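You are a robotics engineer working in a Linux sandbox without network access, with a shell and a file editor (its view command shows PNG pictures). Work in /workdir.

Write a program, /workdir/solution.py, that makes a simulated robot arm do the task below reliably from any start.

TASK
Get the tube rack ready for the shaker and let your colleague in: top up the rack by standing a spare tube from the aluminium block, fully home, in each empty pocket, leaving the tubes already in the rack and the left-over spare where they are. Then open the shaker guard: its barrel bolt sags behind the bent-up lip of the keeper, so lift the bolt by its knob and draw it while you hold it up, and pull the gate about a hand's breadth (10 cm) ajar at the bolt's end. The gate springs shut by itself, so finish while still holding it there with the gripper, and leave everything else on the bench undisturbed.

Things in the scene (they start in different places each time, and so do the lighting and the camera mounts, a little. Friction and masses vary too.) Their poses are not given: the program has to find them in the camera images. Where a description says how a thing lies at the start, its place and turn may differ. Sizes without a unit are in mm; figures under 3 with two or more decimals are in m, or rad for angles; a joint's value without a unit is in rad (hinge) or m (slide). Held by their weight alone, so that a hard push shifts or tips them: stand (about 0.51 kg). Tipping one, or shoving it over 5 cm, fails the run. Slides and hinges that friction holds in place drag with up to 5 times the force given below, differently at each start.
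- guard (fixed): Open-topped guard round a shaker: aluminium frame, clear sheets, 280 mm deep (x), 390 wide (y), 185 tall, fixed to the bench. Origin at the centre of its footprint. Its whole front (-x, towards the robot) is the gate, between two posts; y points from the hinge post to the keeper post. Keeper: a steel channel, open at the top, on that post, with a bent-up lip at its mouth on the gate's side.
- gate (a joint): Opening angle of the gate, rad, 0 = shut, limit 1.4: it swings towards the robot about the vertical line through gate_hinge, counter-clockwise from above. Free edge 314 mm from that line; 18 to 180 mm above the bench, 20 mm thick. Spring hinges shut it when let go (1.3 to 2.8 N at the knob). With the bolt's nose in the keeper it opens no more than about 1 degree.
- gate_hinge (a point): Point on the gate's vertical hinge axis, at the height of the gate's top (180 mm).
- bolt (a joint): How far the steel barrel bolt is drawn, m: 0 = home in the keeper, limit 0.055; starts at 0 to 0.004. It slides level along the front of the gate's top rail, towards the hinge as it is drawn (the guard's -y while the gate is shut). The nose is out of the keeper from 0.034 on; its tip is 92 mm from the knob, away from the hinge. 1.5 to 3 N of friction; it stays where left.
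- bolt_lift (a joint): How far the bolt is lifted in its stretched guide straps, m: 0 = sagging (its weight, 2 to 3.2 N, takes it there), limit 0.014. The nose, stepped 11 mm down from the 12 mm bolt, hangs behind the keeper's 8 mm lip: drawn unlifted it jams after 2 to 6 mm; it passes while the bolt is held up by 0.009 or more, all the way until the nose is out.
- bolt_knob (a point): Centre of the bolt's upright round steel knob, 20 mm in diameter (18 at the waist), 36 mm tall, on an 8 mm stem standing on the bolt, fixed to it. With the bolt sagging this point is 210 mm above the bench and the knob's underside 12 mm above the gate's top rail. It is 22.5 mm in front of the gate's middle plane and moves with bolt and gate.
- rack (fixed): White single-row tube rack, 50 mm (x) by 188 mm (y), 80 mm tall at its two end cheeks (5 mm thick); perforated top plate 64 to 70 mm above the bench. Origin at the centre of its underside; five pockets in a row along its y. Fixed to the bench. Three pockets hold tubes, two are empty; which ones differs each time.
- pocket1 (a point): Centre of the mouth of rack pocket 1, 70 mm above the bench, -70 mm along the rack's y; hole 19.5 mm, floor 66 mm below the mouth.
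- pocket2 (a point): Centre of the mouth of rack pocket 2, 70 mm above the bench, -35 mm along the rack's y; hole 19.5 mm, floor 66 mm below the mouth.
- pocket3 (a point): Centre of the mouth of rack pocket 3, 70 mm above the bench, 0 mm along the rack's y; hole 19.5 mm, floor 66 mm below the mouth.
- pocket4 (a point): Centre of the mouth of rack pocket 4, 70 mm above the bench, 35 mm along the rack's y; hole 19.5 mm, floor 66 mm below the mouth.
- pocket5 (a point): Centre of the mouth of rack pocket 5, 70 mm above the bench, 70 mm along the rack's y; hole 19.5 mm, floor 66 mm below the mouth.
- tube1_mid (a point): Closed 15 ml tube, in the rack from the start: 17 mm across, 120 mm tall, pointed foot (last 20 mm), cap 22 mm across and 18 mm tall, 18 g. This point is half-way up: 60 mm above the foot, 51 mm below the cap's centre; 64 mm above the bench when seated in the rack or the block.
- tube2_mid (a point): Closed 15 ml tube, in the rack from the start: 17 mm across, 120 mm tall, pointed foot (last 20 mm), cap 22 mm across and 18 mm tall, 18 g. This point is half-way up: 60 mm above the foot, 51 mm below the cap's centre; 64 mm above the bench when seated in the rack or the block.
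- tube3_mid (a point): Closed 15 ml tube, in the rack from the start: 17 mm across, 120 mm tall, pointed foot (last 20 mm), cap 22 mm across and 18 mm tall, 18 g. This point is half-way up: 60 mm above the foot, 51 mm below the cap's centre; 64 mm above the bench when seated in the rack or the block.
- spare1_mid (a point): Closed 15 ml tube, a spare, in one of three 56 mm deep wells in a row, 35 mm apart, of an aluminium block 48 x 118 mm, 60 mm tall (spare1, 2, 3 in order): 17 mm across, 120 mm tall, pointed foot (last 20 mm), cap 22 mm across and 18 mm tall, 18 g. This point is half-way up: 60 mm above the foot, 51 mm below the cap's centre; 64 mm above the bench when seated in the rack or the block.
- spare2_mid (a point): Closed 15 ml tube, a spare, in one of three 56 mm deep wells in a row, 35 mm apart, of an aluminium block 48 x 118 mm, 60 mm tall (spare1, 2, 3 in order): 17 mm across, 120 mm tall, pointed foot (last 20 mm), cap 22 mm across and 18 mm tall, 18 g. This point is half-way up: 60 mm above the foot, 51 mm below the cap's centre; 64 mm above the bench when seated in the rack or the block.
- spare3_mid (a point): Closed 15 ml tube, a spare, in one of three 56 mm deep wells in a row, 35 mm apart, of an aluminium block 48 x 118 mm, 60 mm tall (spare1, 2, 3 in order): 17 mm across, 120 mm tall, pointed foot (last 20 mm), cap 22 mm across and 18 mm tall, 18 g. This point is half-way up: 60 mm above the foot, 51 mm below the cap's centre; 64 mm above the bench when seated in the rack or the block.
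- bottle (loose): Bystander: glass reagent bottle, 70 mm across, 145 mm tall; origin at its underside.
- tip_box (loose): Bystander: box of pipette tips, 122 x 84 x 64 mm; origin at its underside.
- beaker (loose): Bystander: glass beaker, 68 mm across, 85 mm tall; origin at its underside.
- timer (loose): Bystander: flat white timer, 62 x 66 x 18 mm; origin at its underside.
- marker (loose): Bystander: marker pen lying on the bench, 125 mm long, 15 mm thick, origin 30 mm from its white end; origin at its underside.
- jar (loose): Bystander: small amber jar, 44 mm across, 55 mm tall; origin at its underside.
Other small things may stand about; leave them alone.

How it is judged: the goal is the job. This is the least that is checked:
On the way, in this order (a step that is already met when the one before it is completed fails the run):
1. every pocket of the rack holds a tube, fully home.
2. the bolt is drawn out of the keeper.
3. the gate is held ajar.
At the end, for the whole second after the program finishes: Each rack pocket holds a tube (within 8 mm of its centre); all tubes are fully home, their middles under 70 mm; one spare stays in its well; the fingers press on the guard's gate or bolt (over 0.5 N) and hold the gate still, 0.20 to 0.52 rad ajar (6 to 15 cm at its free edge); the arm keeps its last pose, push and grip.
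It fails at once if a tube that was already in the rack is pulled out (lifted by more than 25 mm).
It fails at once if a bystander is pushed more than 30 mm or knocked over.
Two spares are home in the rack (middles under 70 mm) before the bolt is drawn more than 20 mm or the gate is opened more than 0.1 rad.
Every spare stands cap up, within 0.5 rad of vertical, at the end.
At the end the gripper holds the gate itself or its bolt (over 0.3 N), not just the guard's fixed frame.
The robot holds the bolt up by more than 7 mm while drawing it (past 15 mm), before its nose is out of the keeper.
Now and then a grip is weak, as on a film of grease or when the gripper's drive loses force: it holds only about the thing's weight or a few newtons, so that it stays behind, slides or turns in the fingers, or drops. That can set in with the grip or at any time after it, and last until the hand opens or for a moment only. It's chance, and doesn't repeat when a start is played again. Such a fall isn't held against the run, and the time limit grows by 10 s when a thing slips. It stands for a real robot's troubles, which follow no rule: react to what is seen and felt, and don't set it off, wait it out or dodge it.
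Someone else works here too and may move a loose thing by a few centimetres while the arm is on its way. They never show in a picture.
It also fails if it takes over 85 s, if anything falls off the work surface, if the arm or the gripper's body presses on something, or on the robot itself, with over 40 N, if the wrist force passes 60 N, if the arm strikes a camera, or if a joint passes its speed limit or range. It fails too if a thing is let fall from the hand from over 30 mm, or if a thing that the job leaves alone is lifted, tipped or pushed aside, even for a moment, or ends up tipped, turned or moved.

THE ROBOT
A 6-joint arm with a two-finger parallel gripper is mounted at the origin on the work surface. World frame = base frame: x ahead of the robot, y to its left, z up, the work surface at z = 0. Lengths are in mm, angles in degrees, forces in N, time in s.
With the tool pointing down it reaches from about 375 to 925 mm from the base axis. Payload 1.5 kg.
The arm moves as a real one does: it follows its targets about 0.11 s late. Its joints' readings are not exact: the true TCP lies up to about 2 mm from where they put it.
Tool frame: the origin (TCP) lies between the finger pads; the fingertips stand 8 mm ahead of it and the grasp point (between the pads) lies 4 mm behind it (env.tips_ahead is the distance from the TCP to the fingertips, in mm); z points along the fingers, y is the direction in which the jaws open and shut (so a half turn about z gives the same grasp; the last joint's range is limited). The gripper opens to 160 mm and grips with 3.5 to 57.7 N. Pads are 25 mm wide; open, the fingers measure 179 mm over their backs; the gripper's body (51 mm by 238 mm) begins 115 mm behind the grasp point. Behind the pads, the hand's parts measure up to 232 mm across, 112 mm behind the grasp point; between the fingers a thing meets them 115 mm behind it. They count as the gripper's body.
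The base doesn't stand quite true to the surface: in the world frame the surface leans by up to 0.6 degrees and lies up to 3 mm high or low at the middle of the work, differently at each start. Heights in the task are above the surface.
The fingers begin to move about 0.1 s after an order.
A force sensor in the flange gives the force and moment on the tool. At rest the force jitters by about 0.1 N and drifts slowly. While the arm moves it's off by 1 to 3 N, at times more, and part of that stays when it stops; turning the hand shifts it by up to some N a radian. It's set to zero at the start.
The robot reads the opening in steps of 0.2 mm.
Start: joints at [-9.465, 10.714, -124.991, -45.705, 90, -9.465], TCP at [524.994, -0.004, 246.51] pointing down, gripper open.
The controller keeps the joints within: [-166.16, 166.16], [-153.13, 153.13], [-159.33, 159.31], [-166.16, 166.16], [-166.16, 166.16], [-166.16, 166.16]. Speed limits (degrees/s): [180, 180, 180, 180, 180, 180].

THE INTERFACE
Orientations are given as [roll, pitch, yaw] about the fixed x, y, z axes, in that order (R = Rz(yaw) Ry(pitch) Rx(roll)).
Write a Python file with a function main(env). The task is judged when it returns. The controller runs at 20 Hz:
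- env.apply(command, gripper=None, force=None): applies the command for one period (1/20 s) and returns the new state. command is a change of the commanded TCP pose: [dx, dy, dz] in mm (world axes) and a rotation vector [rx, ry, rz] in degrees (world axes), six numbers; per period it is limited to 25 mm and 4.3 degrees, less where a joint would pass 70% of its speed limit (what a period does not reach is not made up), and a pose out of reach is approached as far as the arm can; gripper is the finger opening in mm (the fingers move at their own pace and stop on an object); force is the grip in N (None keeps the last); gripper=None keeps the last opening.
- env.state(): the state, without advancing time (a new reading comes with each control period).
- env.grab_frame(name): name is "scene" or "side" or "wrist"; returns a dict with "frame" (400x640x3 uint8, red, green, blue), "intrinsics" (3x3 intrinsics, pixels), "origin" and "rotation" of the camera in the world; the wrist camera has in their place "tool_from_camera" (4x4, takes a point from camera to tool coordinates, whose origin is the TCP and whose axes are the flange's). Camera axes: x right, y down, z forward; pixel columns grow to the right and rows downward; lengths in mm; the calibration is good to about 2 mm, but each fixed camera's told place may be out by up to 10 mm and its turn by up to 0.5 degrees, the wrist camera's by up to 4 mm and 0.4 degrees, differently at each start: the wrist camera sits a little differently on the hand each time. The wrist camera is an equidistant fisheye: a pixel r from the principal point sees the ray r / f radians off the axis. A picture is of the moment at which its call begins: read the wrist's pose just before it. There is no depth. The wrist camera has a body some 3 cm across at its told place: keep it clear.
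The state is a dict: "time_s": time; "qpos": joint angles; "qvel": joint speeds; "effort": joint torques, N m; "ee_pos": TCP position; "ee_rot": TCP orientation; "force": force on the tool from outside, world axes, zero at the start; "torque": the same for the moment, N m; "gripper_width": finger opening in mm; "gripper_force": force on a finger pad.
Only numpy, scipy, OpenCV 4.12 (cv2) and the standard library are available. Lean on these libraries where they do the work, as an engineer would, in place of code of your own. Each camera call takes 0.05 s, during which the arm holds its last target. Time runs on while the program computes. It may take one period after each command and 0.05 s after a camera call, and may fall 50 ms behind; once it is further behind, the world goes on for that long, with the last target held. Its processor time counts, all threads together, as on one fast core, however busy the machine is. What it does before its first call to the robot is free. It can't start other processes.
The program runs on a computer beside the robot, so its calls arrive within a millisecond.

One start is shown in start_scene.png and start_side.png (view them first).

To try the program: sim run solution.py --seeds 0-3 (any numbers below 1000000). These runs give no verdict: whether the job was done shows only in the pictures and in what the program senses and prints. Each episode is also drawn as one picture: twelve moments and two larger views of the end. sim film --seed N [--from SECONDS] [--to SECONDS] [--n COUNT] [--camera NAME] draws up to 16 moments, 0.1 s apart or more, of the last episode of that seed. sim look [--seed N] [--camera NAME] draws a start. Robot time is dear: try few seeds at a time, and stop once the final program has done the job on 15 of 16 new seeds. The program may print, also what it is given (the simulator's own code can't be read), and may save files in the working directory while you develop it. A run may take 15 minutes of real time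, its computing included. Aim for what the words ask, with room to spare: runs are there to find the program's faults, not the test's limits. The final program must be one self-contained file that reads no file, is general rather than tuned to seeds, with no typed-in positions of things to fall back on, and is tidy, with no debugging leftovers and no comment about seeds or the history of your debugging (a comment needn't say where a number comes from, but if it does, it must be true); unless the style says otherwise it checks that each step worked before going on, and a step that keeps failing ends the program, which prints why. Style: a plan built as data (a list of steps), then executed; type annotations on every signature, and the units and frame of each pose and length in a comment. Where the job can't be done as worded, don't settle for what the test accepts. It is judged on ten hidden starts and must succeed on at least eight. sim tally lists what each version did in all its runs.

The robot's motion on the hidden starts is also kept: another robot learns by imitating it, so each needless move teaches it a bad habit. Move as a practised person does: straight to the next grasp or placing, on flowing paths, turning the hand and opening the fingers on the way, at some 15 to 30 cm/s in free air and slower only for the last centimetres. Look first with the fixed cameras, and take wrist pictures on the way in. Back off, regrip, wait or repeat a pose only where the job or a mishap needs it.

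View /workdir/start_scene.png

View /workdir/start_side.png

```bash
cd /workdir; ls -la; sim --help; nproc; python3 -V
```

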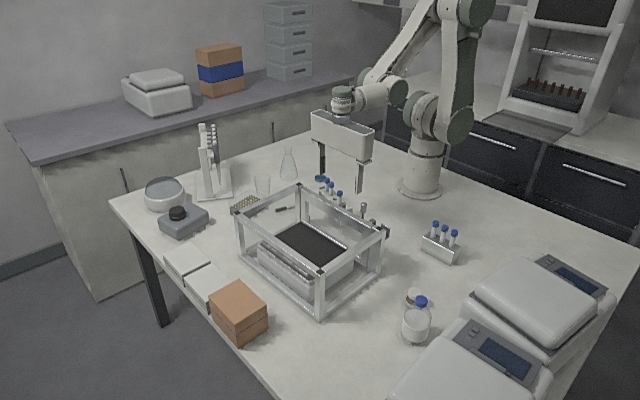

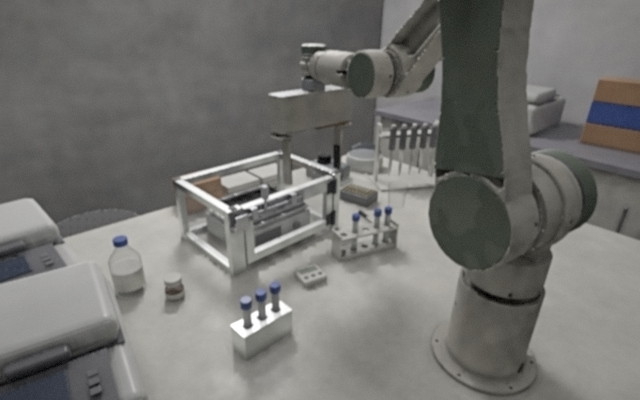

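```text
total 676
drwxr-xr-x  3 agent agent   4096 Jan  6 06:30 .
drwxr-xr-x 23 root  root    4096 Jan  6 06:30 ..
drwxr-xr-x  2 agent agent   4096 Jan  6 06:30 pics
-rw-r--r--  1 agent agent 363897 Jan  1  1970 start_scene.png
-rw-r--r--  1 agent agent 312500 Jan  1  1970 start_side.png
usage: sim [-h] {run,look,film,tally} ...

positional arguments:
  {run,look,film,tally}

options:
  -h, --help            show this help message and exit
4
Python 3.13.15
```

```bash
cd /workdir; sim run -h; sim look -h; sim film -h; sim tally; ls pics; python3 -c "import cv2,scipy,numpy;print(cv2.__version__,scipy.__version__,numpy.__version__)"; pip list 2>/dev/null
```

```text
usage: sim run [-h] [--seeds SEEDS] [--film] program

positional arguments:
  program

options:
  -h, --help     show this help message and exit
  --seeds SEEDS
  --film
usage: sim look [-h] [--seed SEED] [--camera CAMERA]

options:
  -h, --help       show this help message and exit
  --seed SEED
  --camera CAMERA
usage: sim film [-h] [--seed SEED] [--from START] [--to STOP] [--n N]
                [--camera CAMERA]

options:
  -h, --help       show this help message and exit
  --seed SEED
  --from START
  --to STOP
  --n N
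  --camera CAMERA
no runs yet
4.12.0 1.16.1 2.3.5
```

```bash
cd /workdir; mkdir -p d; cat > dump.py <<'E'
import numpy as np, cv2, pickle, os, time
def main(env):
    s=env.state()
    out={'state':s}
    for n in ('scene','side','wrist'):
        out[n]=env.grab_frame(n)
    k=len([f for f in os.listdir('d') if f.startswith('start')])
    pickle.dump(out,open('d/start_%d.pkl'%(time.time()*1000%1e9),'wb'))
    np.set_printoptions(precision=3,suppress=True)
    print(s, env.tips_ahead, dir(env))
    for n in ('scene','side','wrist'):
        print(n,{k:v for k,v in out[n].items() if k!='frame'})
E
sim run dump.py --seeds 0-1; ls d pics
```

```text
seed 0: ran (1.45 s)
  peaks (forces smoothed over 0.04 s; joint_speed as a share of its limit): {'wrist_N': 0.42, 'joint_speed': 0.0}
  printed:
    {'time_s': 0.0, 'qpos': array([  -9.463,   11.021, -125.448,  -45.372,   90.006,   -9.466]), 'qvel': array([ 0.012, -0.052,  0.026, -0.087, -0.029,  0.01 ]), 'effort': array([ -0.305, -31.448,  19.485,  -5.097,  -0.028,   0.007]), 'ee_pos': array([518.929,   1.054, 239.094]), 'ee_rot': array([-179.814,    1.081,    0.004]), 'force': array([0., 0., 0.]), 'torque': array([-0.   , -0.001,  0.001]), 'gripper_force': 0.0, 'gripper_width': 159.98399999999998} 8.0 ['Unreachable', '__class__', '__delattr__', '__dict__', '__dir__', '__doc__', '__eq__', '__format__', '__ge__', '__getattribute__', '__getstate__', '__gt__', '__hash__', '__init__', '__init_subclass__', '__le__', '__lt__', '__module__', '__ne__', '__new__', '__reduce__', '__reduce_ex__', '__repr__', '__setattr__', '__sizeof__', '__str__', '__subclasshook__', '__weakref__', 'apply', 'grab_frame', 'state', 'tips_ahead']
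    scene {'intrinsics': array([[395.246,   0.   , 320.382],
           [  0.   , 395.246, 200.857],
           [  0.   ,   0.   ,   1.   ]]), 'origin': array([1354.333,  763.312,  920.225]), 'rotation': array([-124.318,   -0.897,  134.205])}
    side {'intrinsics': array([[406.666,   0.   , 320.571],
           [  0.   , 406.666, 206.236],
           [  0.   ,   0.   ,   1.   ]]), 'origin': array([-224.334,  665.737,  616.023]), 'rotation': array([-114.84 ,   -0.687, -132.481])}
    wrist {'intrinsics': array([[309.707,   0.   , 318.403],
           [  0.   , 309.707, 197.342],
           [  0.   ,   0.   ,   1.   ]]), 'tool_from_camera': array([[   0.   ,   -0.975,   -0.224,   71.289],
           [   1.   ,    0.001,   -0.001,   22.439],
           [   0.001,   -0.224,    0.975, -191.187],
           [   0.   ,    0.   ,    0.   ,    1.   ]])}
seed 1: ran (1.45 s)
  peaks (forces smoothed over 0.04 s; joint_speed as a share of its limit): {'wrist_N': 0.43, 'joint_speed': 0.0}
  printed:
    {'time_s': 0.0, 'qpos': array([  -9.465,   11.018, -125.452,  -45.369,   90.003,   -9.465]), 'qvel': array([-0.027, -0.032,  0.047, -0.032,  0.032,  0.04 ]), 'effort': array([ -0.034, -31.174,  19.617,  -5.107,   0.007,   0.019]), 'ee_pos': array([518.888,   1.033, 239.082]), 'ee_rot': array([-179.816,    1.085,    0.002]), 'force': array([0., 0., 0.]), 'torque': array([0.012, 0.008, 0.004]), 'gripper_force': 0.0, 'gripper_width': 159.98399999999998} 8.0 ['Unreachable', '__class__', '__delattr__', '__dict__', '__dir__', '__doc__', '__eq__', '__format__', '__ge__', '__getattribute__', '__getstate__', '__gt__', '__hash__', '__init__', '__init_subclass__', '__le__', '__lt__', '__module__', '__ne__', '__new__', '__reduce__', '__reduce_ex__', '__repr__', '__setattr__', '__sizeof__', '__str__', '__subclasshook__', '__weakref__', 'apply', 'grab_frame', 'state', 'tips_ahead']
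    scene {'intrinsics': array([[395.246,   0.   , 320.382],
           [  0.   , 395.246, 200.857],
           [  0.   ,   0.   ,   1.   ]]), 'origin': array([1365.871,  748.651,  863.616]), 'rotation': array([-123.211,   -0.745,  133.213])}
    side {'intrinsics': array([[406.666,   0.   , 320.571],
           [  0.   , 406.666, 206.236],
           [  0.   ,   0.   ,   1.   ]]), 'origin': array([-219.567,  683.411,  629.951]), 'rotation': array([-115.335,    0.74 , -133.722])}
    wrist {'intrinsics': array([[309.707,   0.   , 318.403],
           [  0.   , 309.707, 197.342],
           [  0.   ,   0.   ,   1.   ]]), 'tool_from_camera': array([[   0.   ,   -0.975,   -0.224,   71.289],
           [   1.   ,    0.001,   -0.001,   22.44 ],
           [   0.001,   -0.224,    0.975, -191.191],
           [   0.   ,    0.   ,    0.   ,    1.   ]])}
2 run
d:
start_217051435.pkl
start_217052119.pkl

pics:
```

```bash
cd /workdir; cat > v.py <<'E'
import pickle,glob,cv2,numpy as np
fs=sorted(glob.glob('d/start_*.pkl'))
for i,f in enumerate(fs):
    d=pickle.load(open(f,'rb'))
    for n in ('scene','side','wrist'):
        cv2.imwrite(f'd/{n}{i}.png',cv2.resize(d[n]['frame'][...,::-1],None,fx=2.5,fy=2.5,interpolation=cv2.INTER_CUBIC))
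E
python3 v.py; for s in 2 3 4 5 6 7; do sim look --seed $s; done; ls . pics
```

View /workdir/d/wrist0.png

View /workdir/d/side0.png

View /workdir/d/scene0.png

```text
picture: /workdir/pics/look_1.png
picture: /workdir/pics/look_2.png
picture: /workdir/pics/look_3.png
picture: /workdir/pics/look_4.png
picture: /workdir/pics/look_5.png
picture: /workdir/pics/look_6.png
.:
d
dump.py
pics
start_scene.png
start_side.png
v.py

pics:
look_1.png
look_2.png
look_3.png
look_4.png
look_5.png
look_6.png
```

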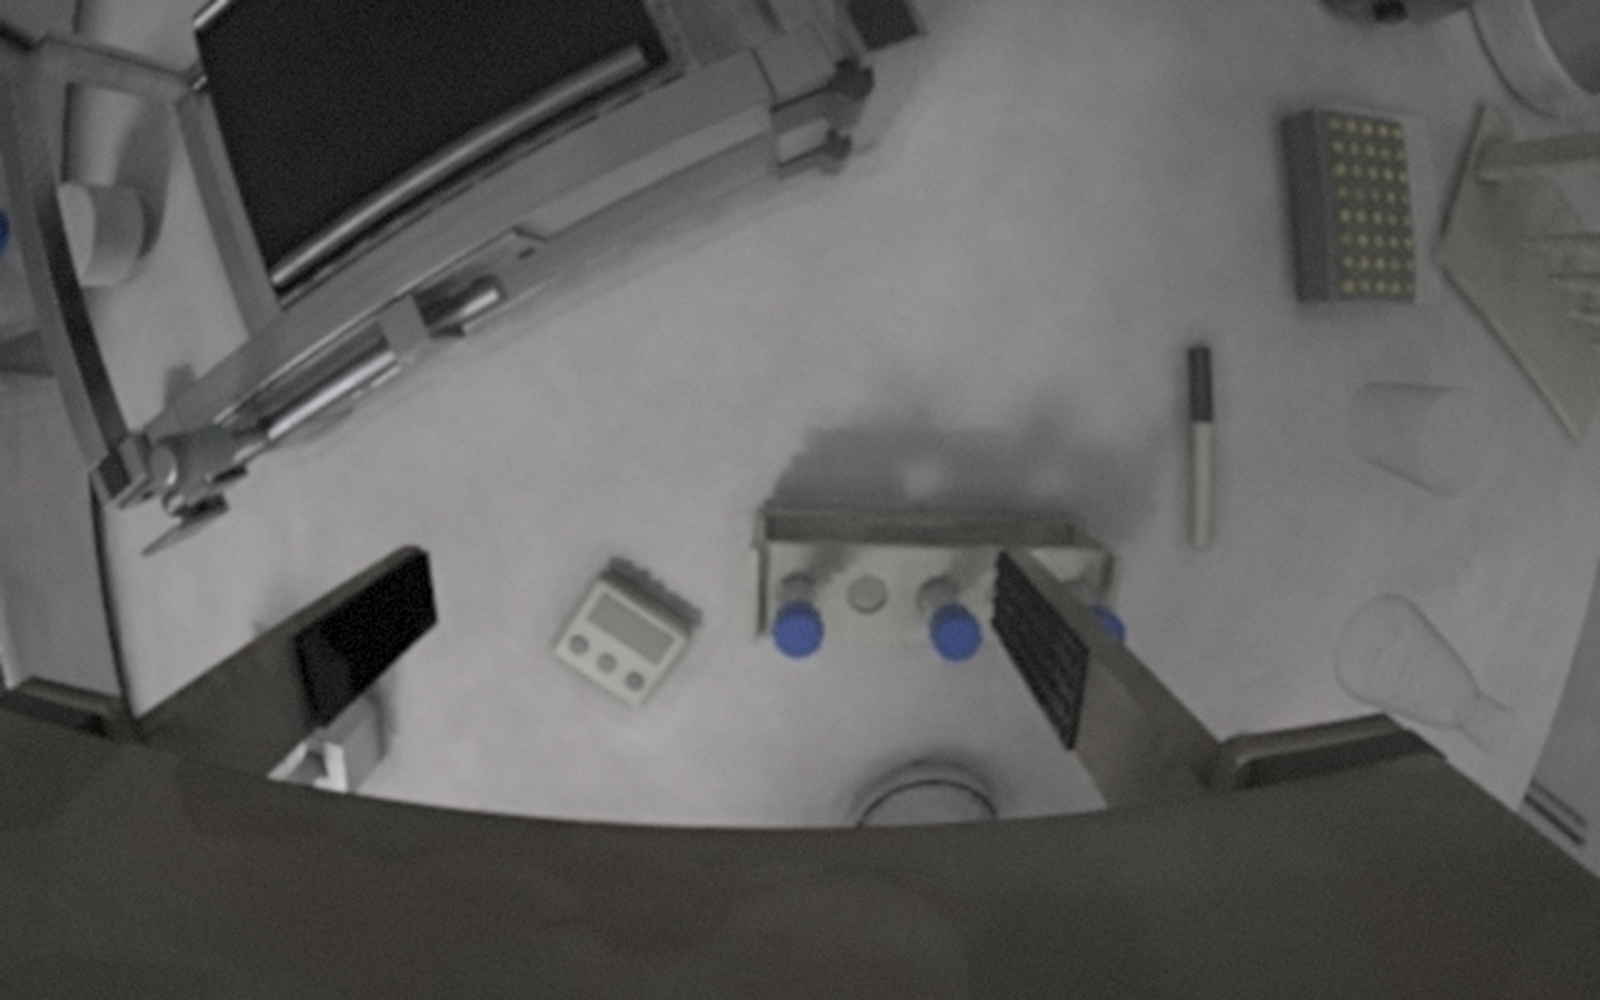

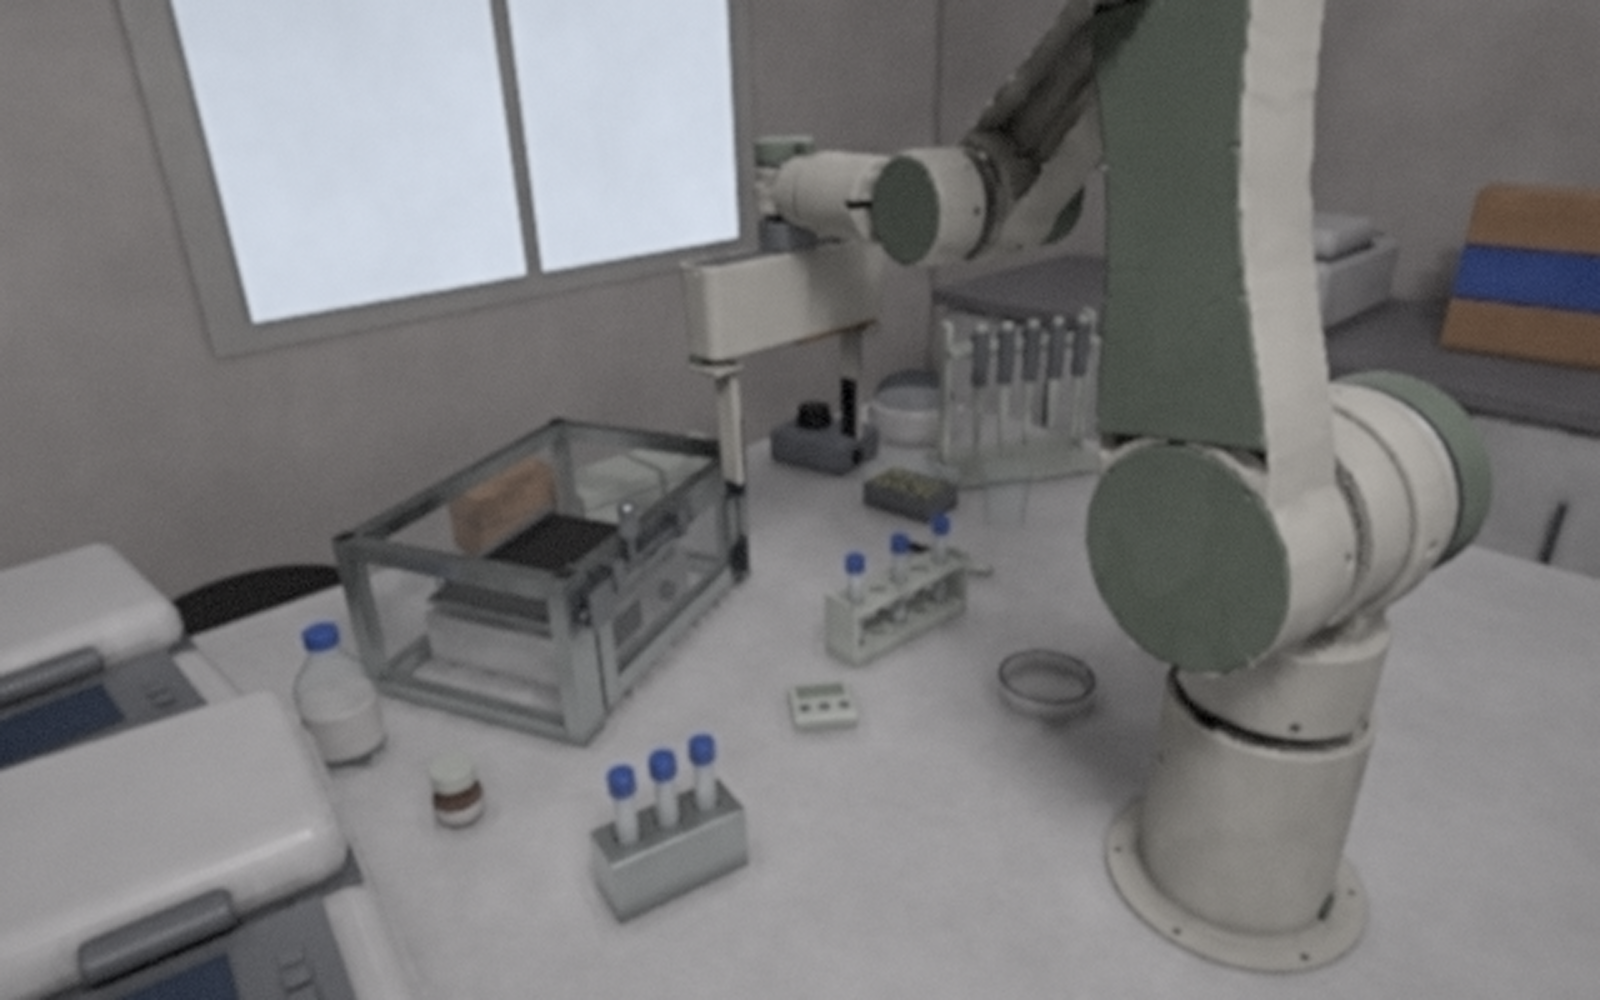

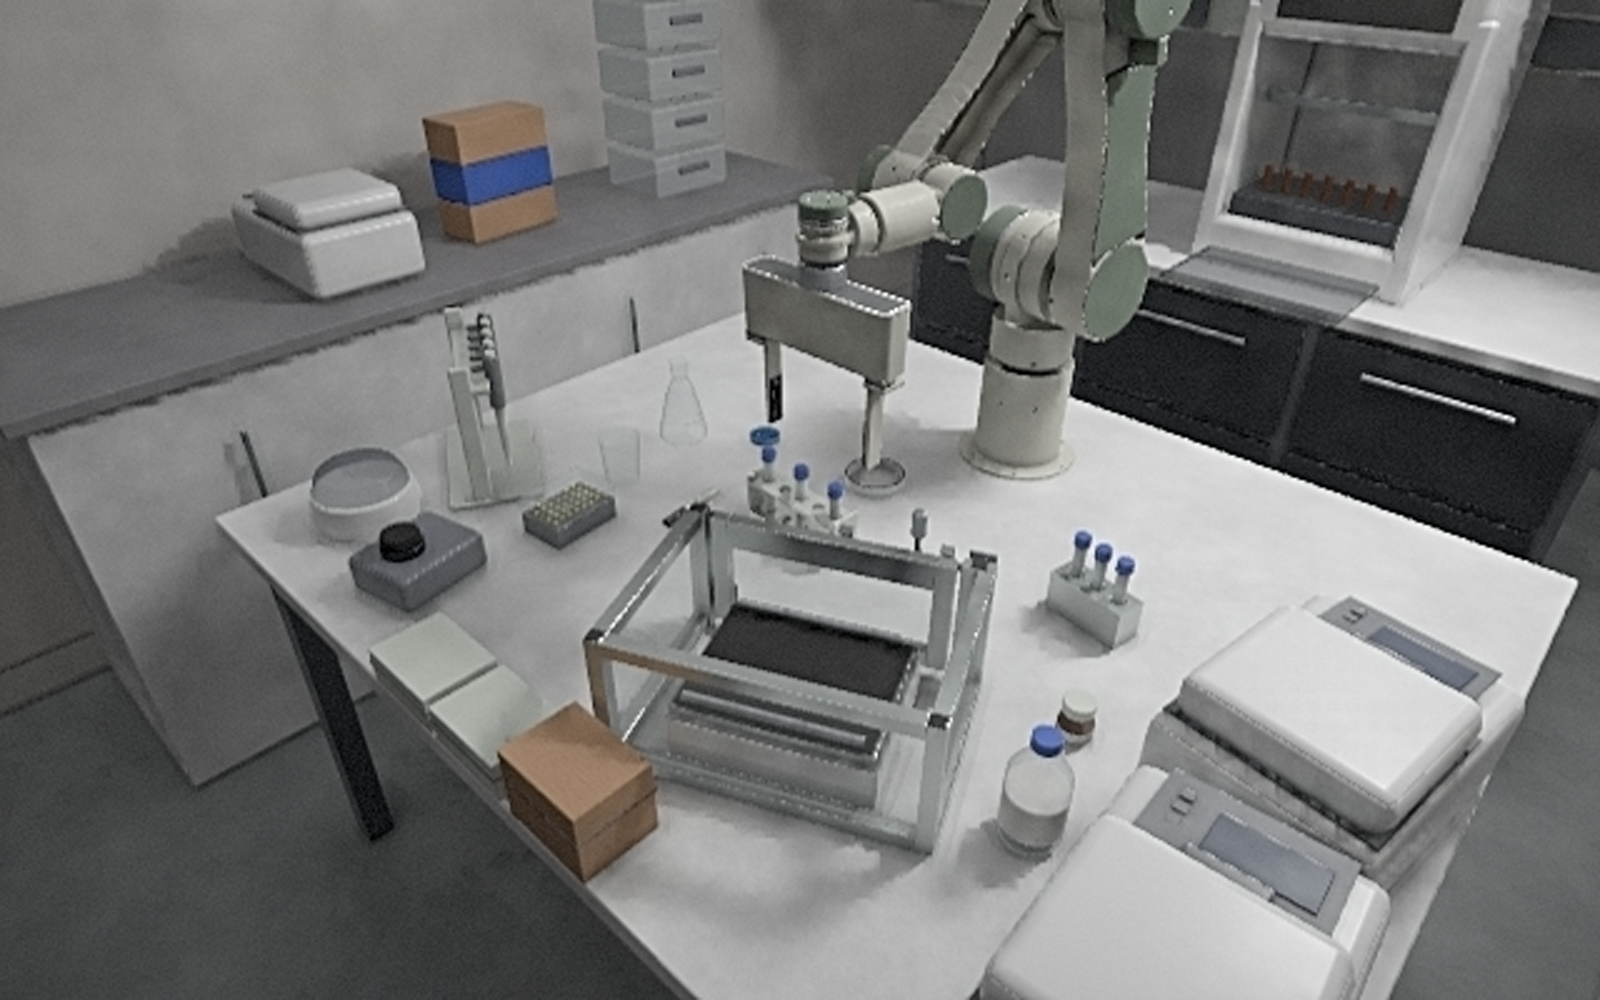

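```bash
cd /workdir; sed -i '/print(/d;/for n in (.scene.,.side.,.wrist.):$/{x;s/^/x/;/xx/{x;d};x}' dump.py; cat dump.py; sim run dump.py --seeds 2-11 | tail -3; python3 v.py; cat > m.py <<'E'
import pickle,glob,cv2,numpy as np
fs=sorted(glob.glob('d/start_*.pkl'))
for n in ('scene','side','wrist'):
    ims=[pickle.load(open(f,'rb'))[n]['frame'][...,::-1] for f in fs[:12]]
    cv2.imwrite(f'd/m_{n}.png',np.vstack([np.hstack(ims[i:i+3]) for i in range(0,12,3)]))
E
python3 m.py
```

View /workdir/d/m_side.png

View /workdir/d/m_scene.png

View /workdir/d/m_wrist.png

```text
import numpy as np, cv2, pickle, os, time
def main(env):
    s=env.state()
    out={'state':s}
    for n in ('scene','side','wrist'):
        out[n]=env.grab_frame(n)
    k=len([f for f in os.listdir('d') if f.startswith('start')])
    pickle.dump(out,open('d/start_%d.pkl'%(time.time()*1000%1e9),'wb'))
    np.set_printoptions(precision=3,suppress=True)
seed 11: ran (1.45 s)
  peaks (forces smoothed over 0.04 s; joint_speed as a share of its limit): {'wrist_N': 0.44, 'joint_speed': 0.0}
10 run
```

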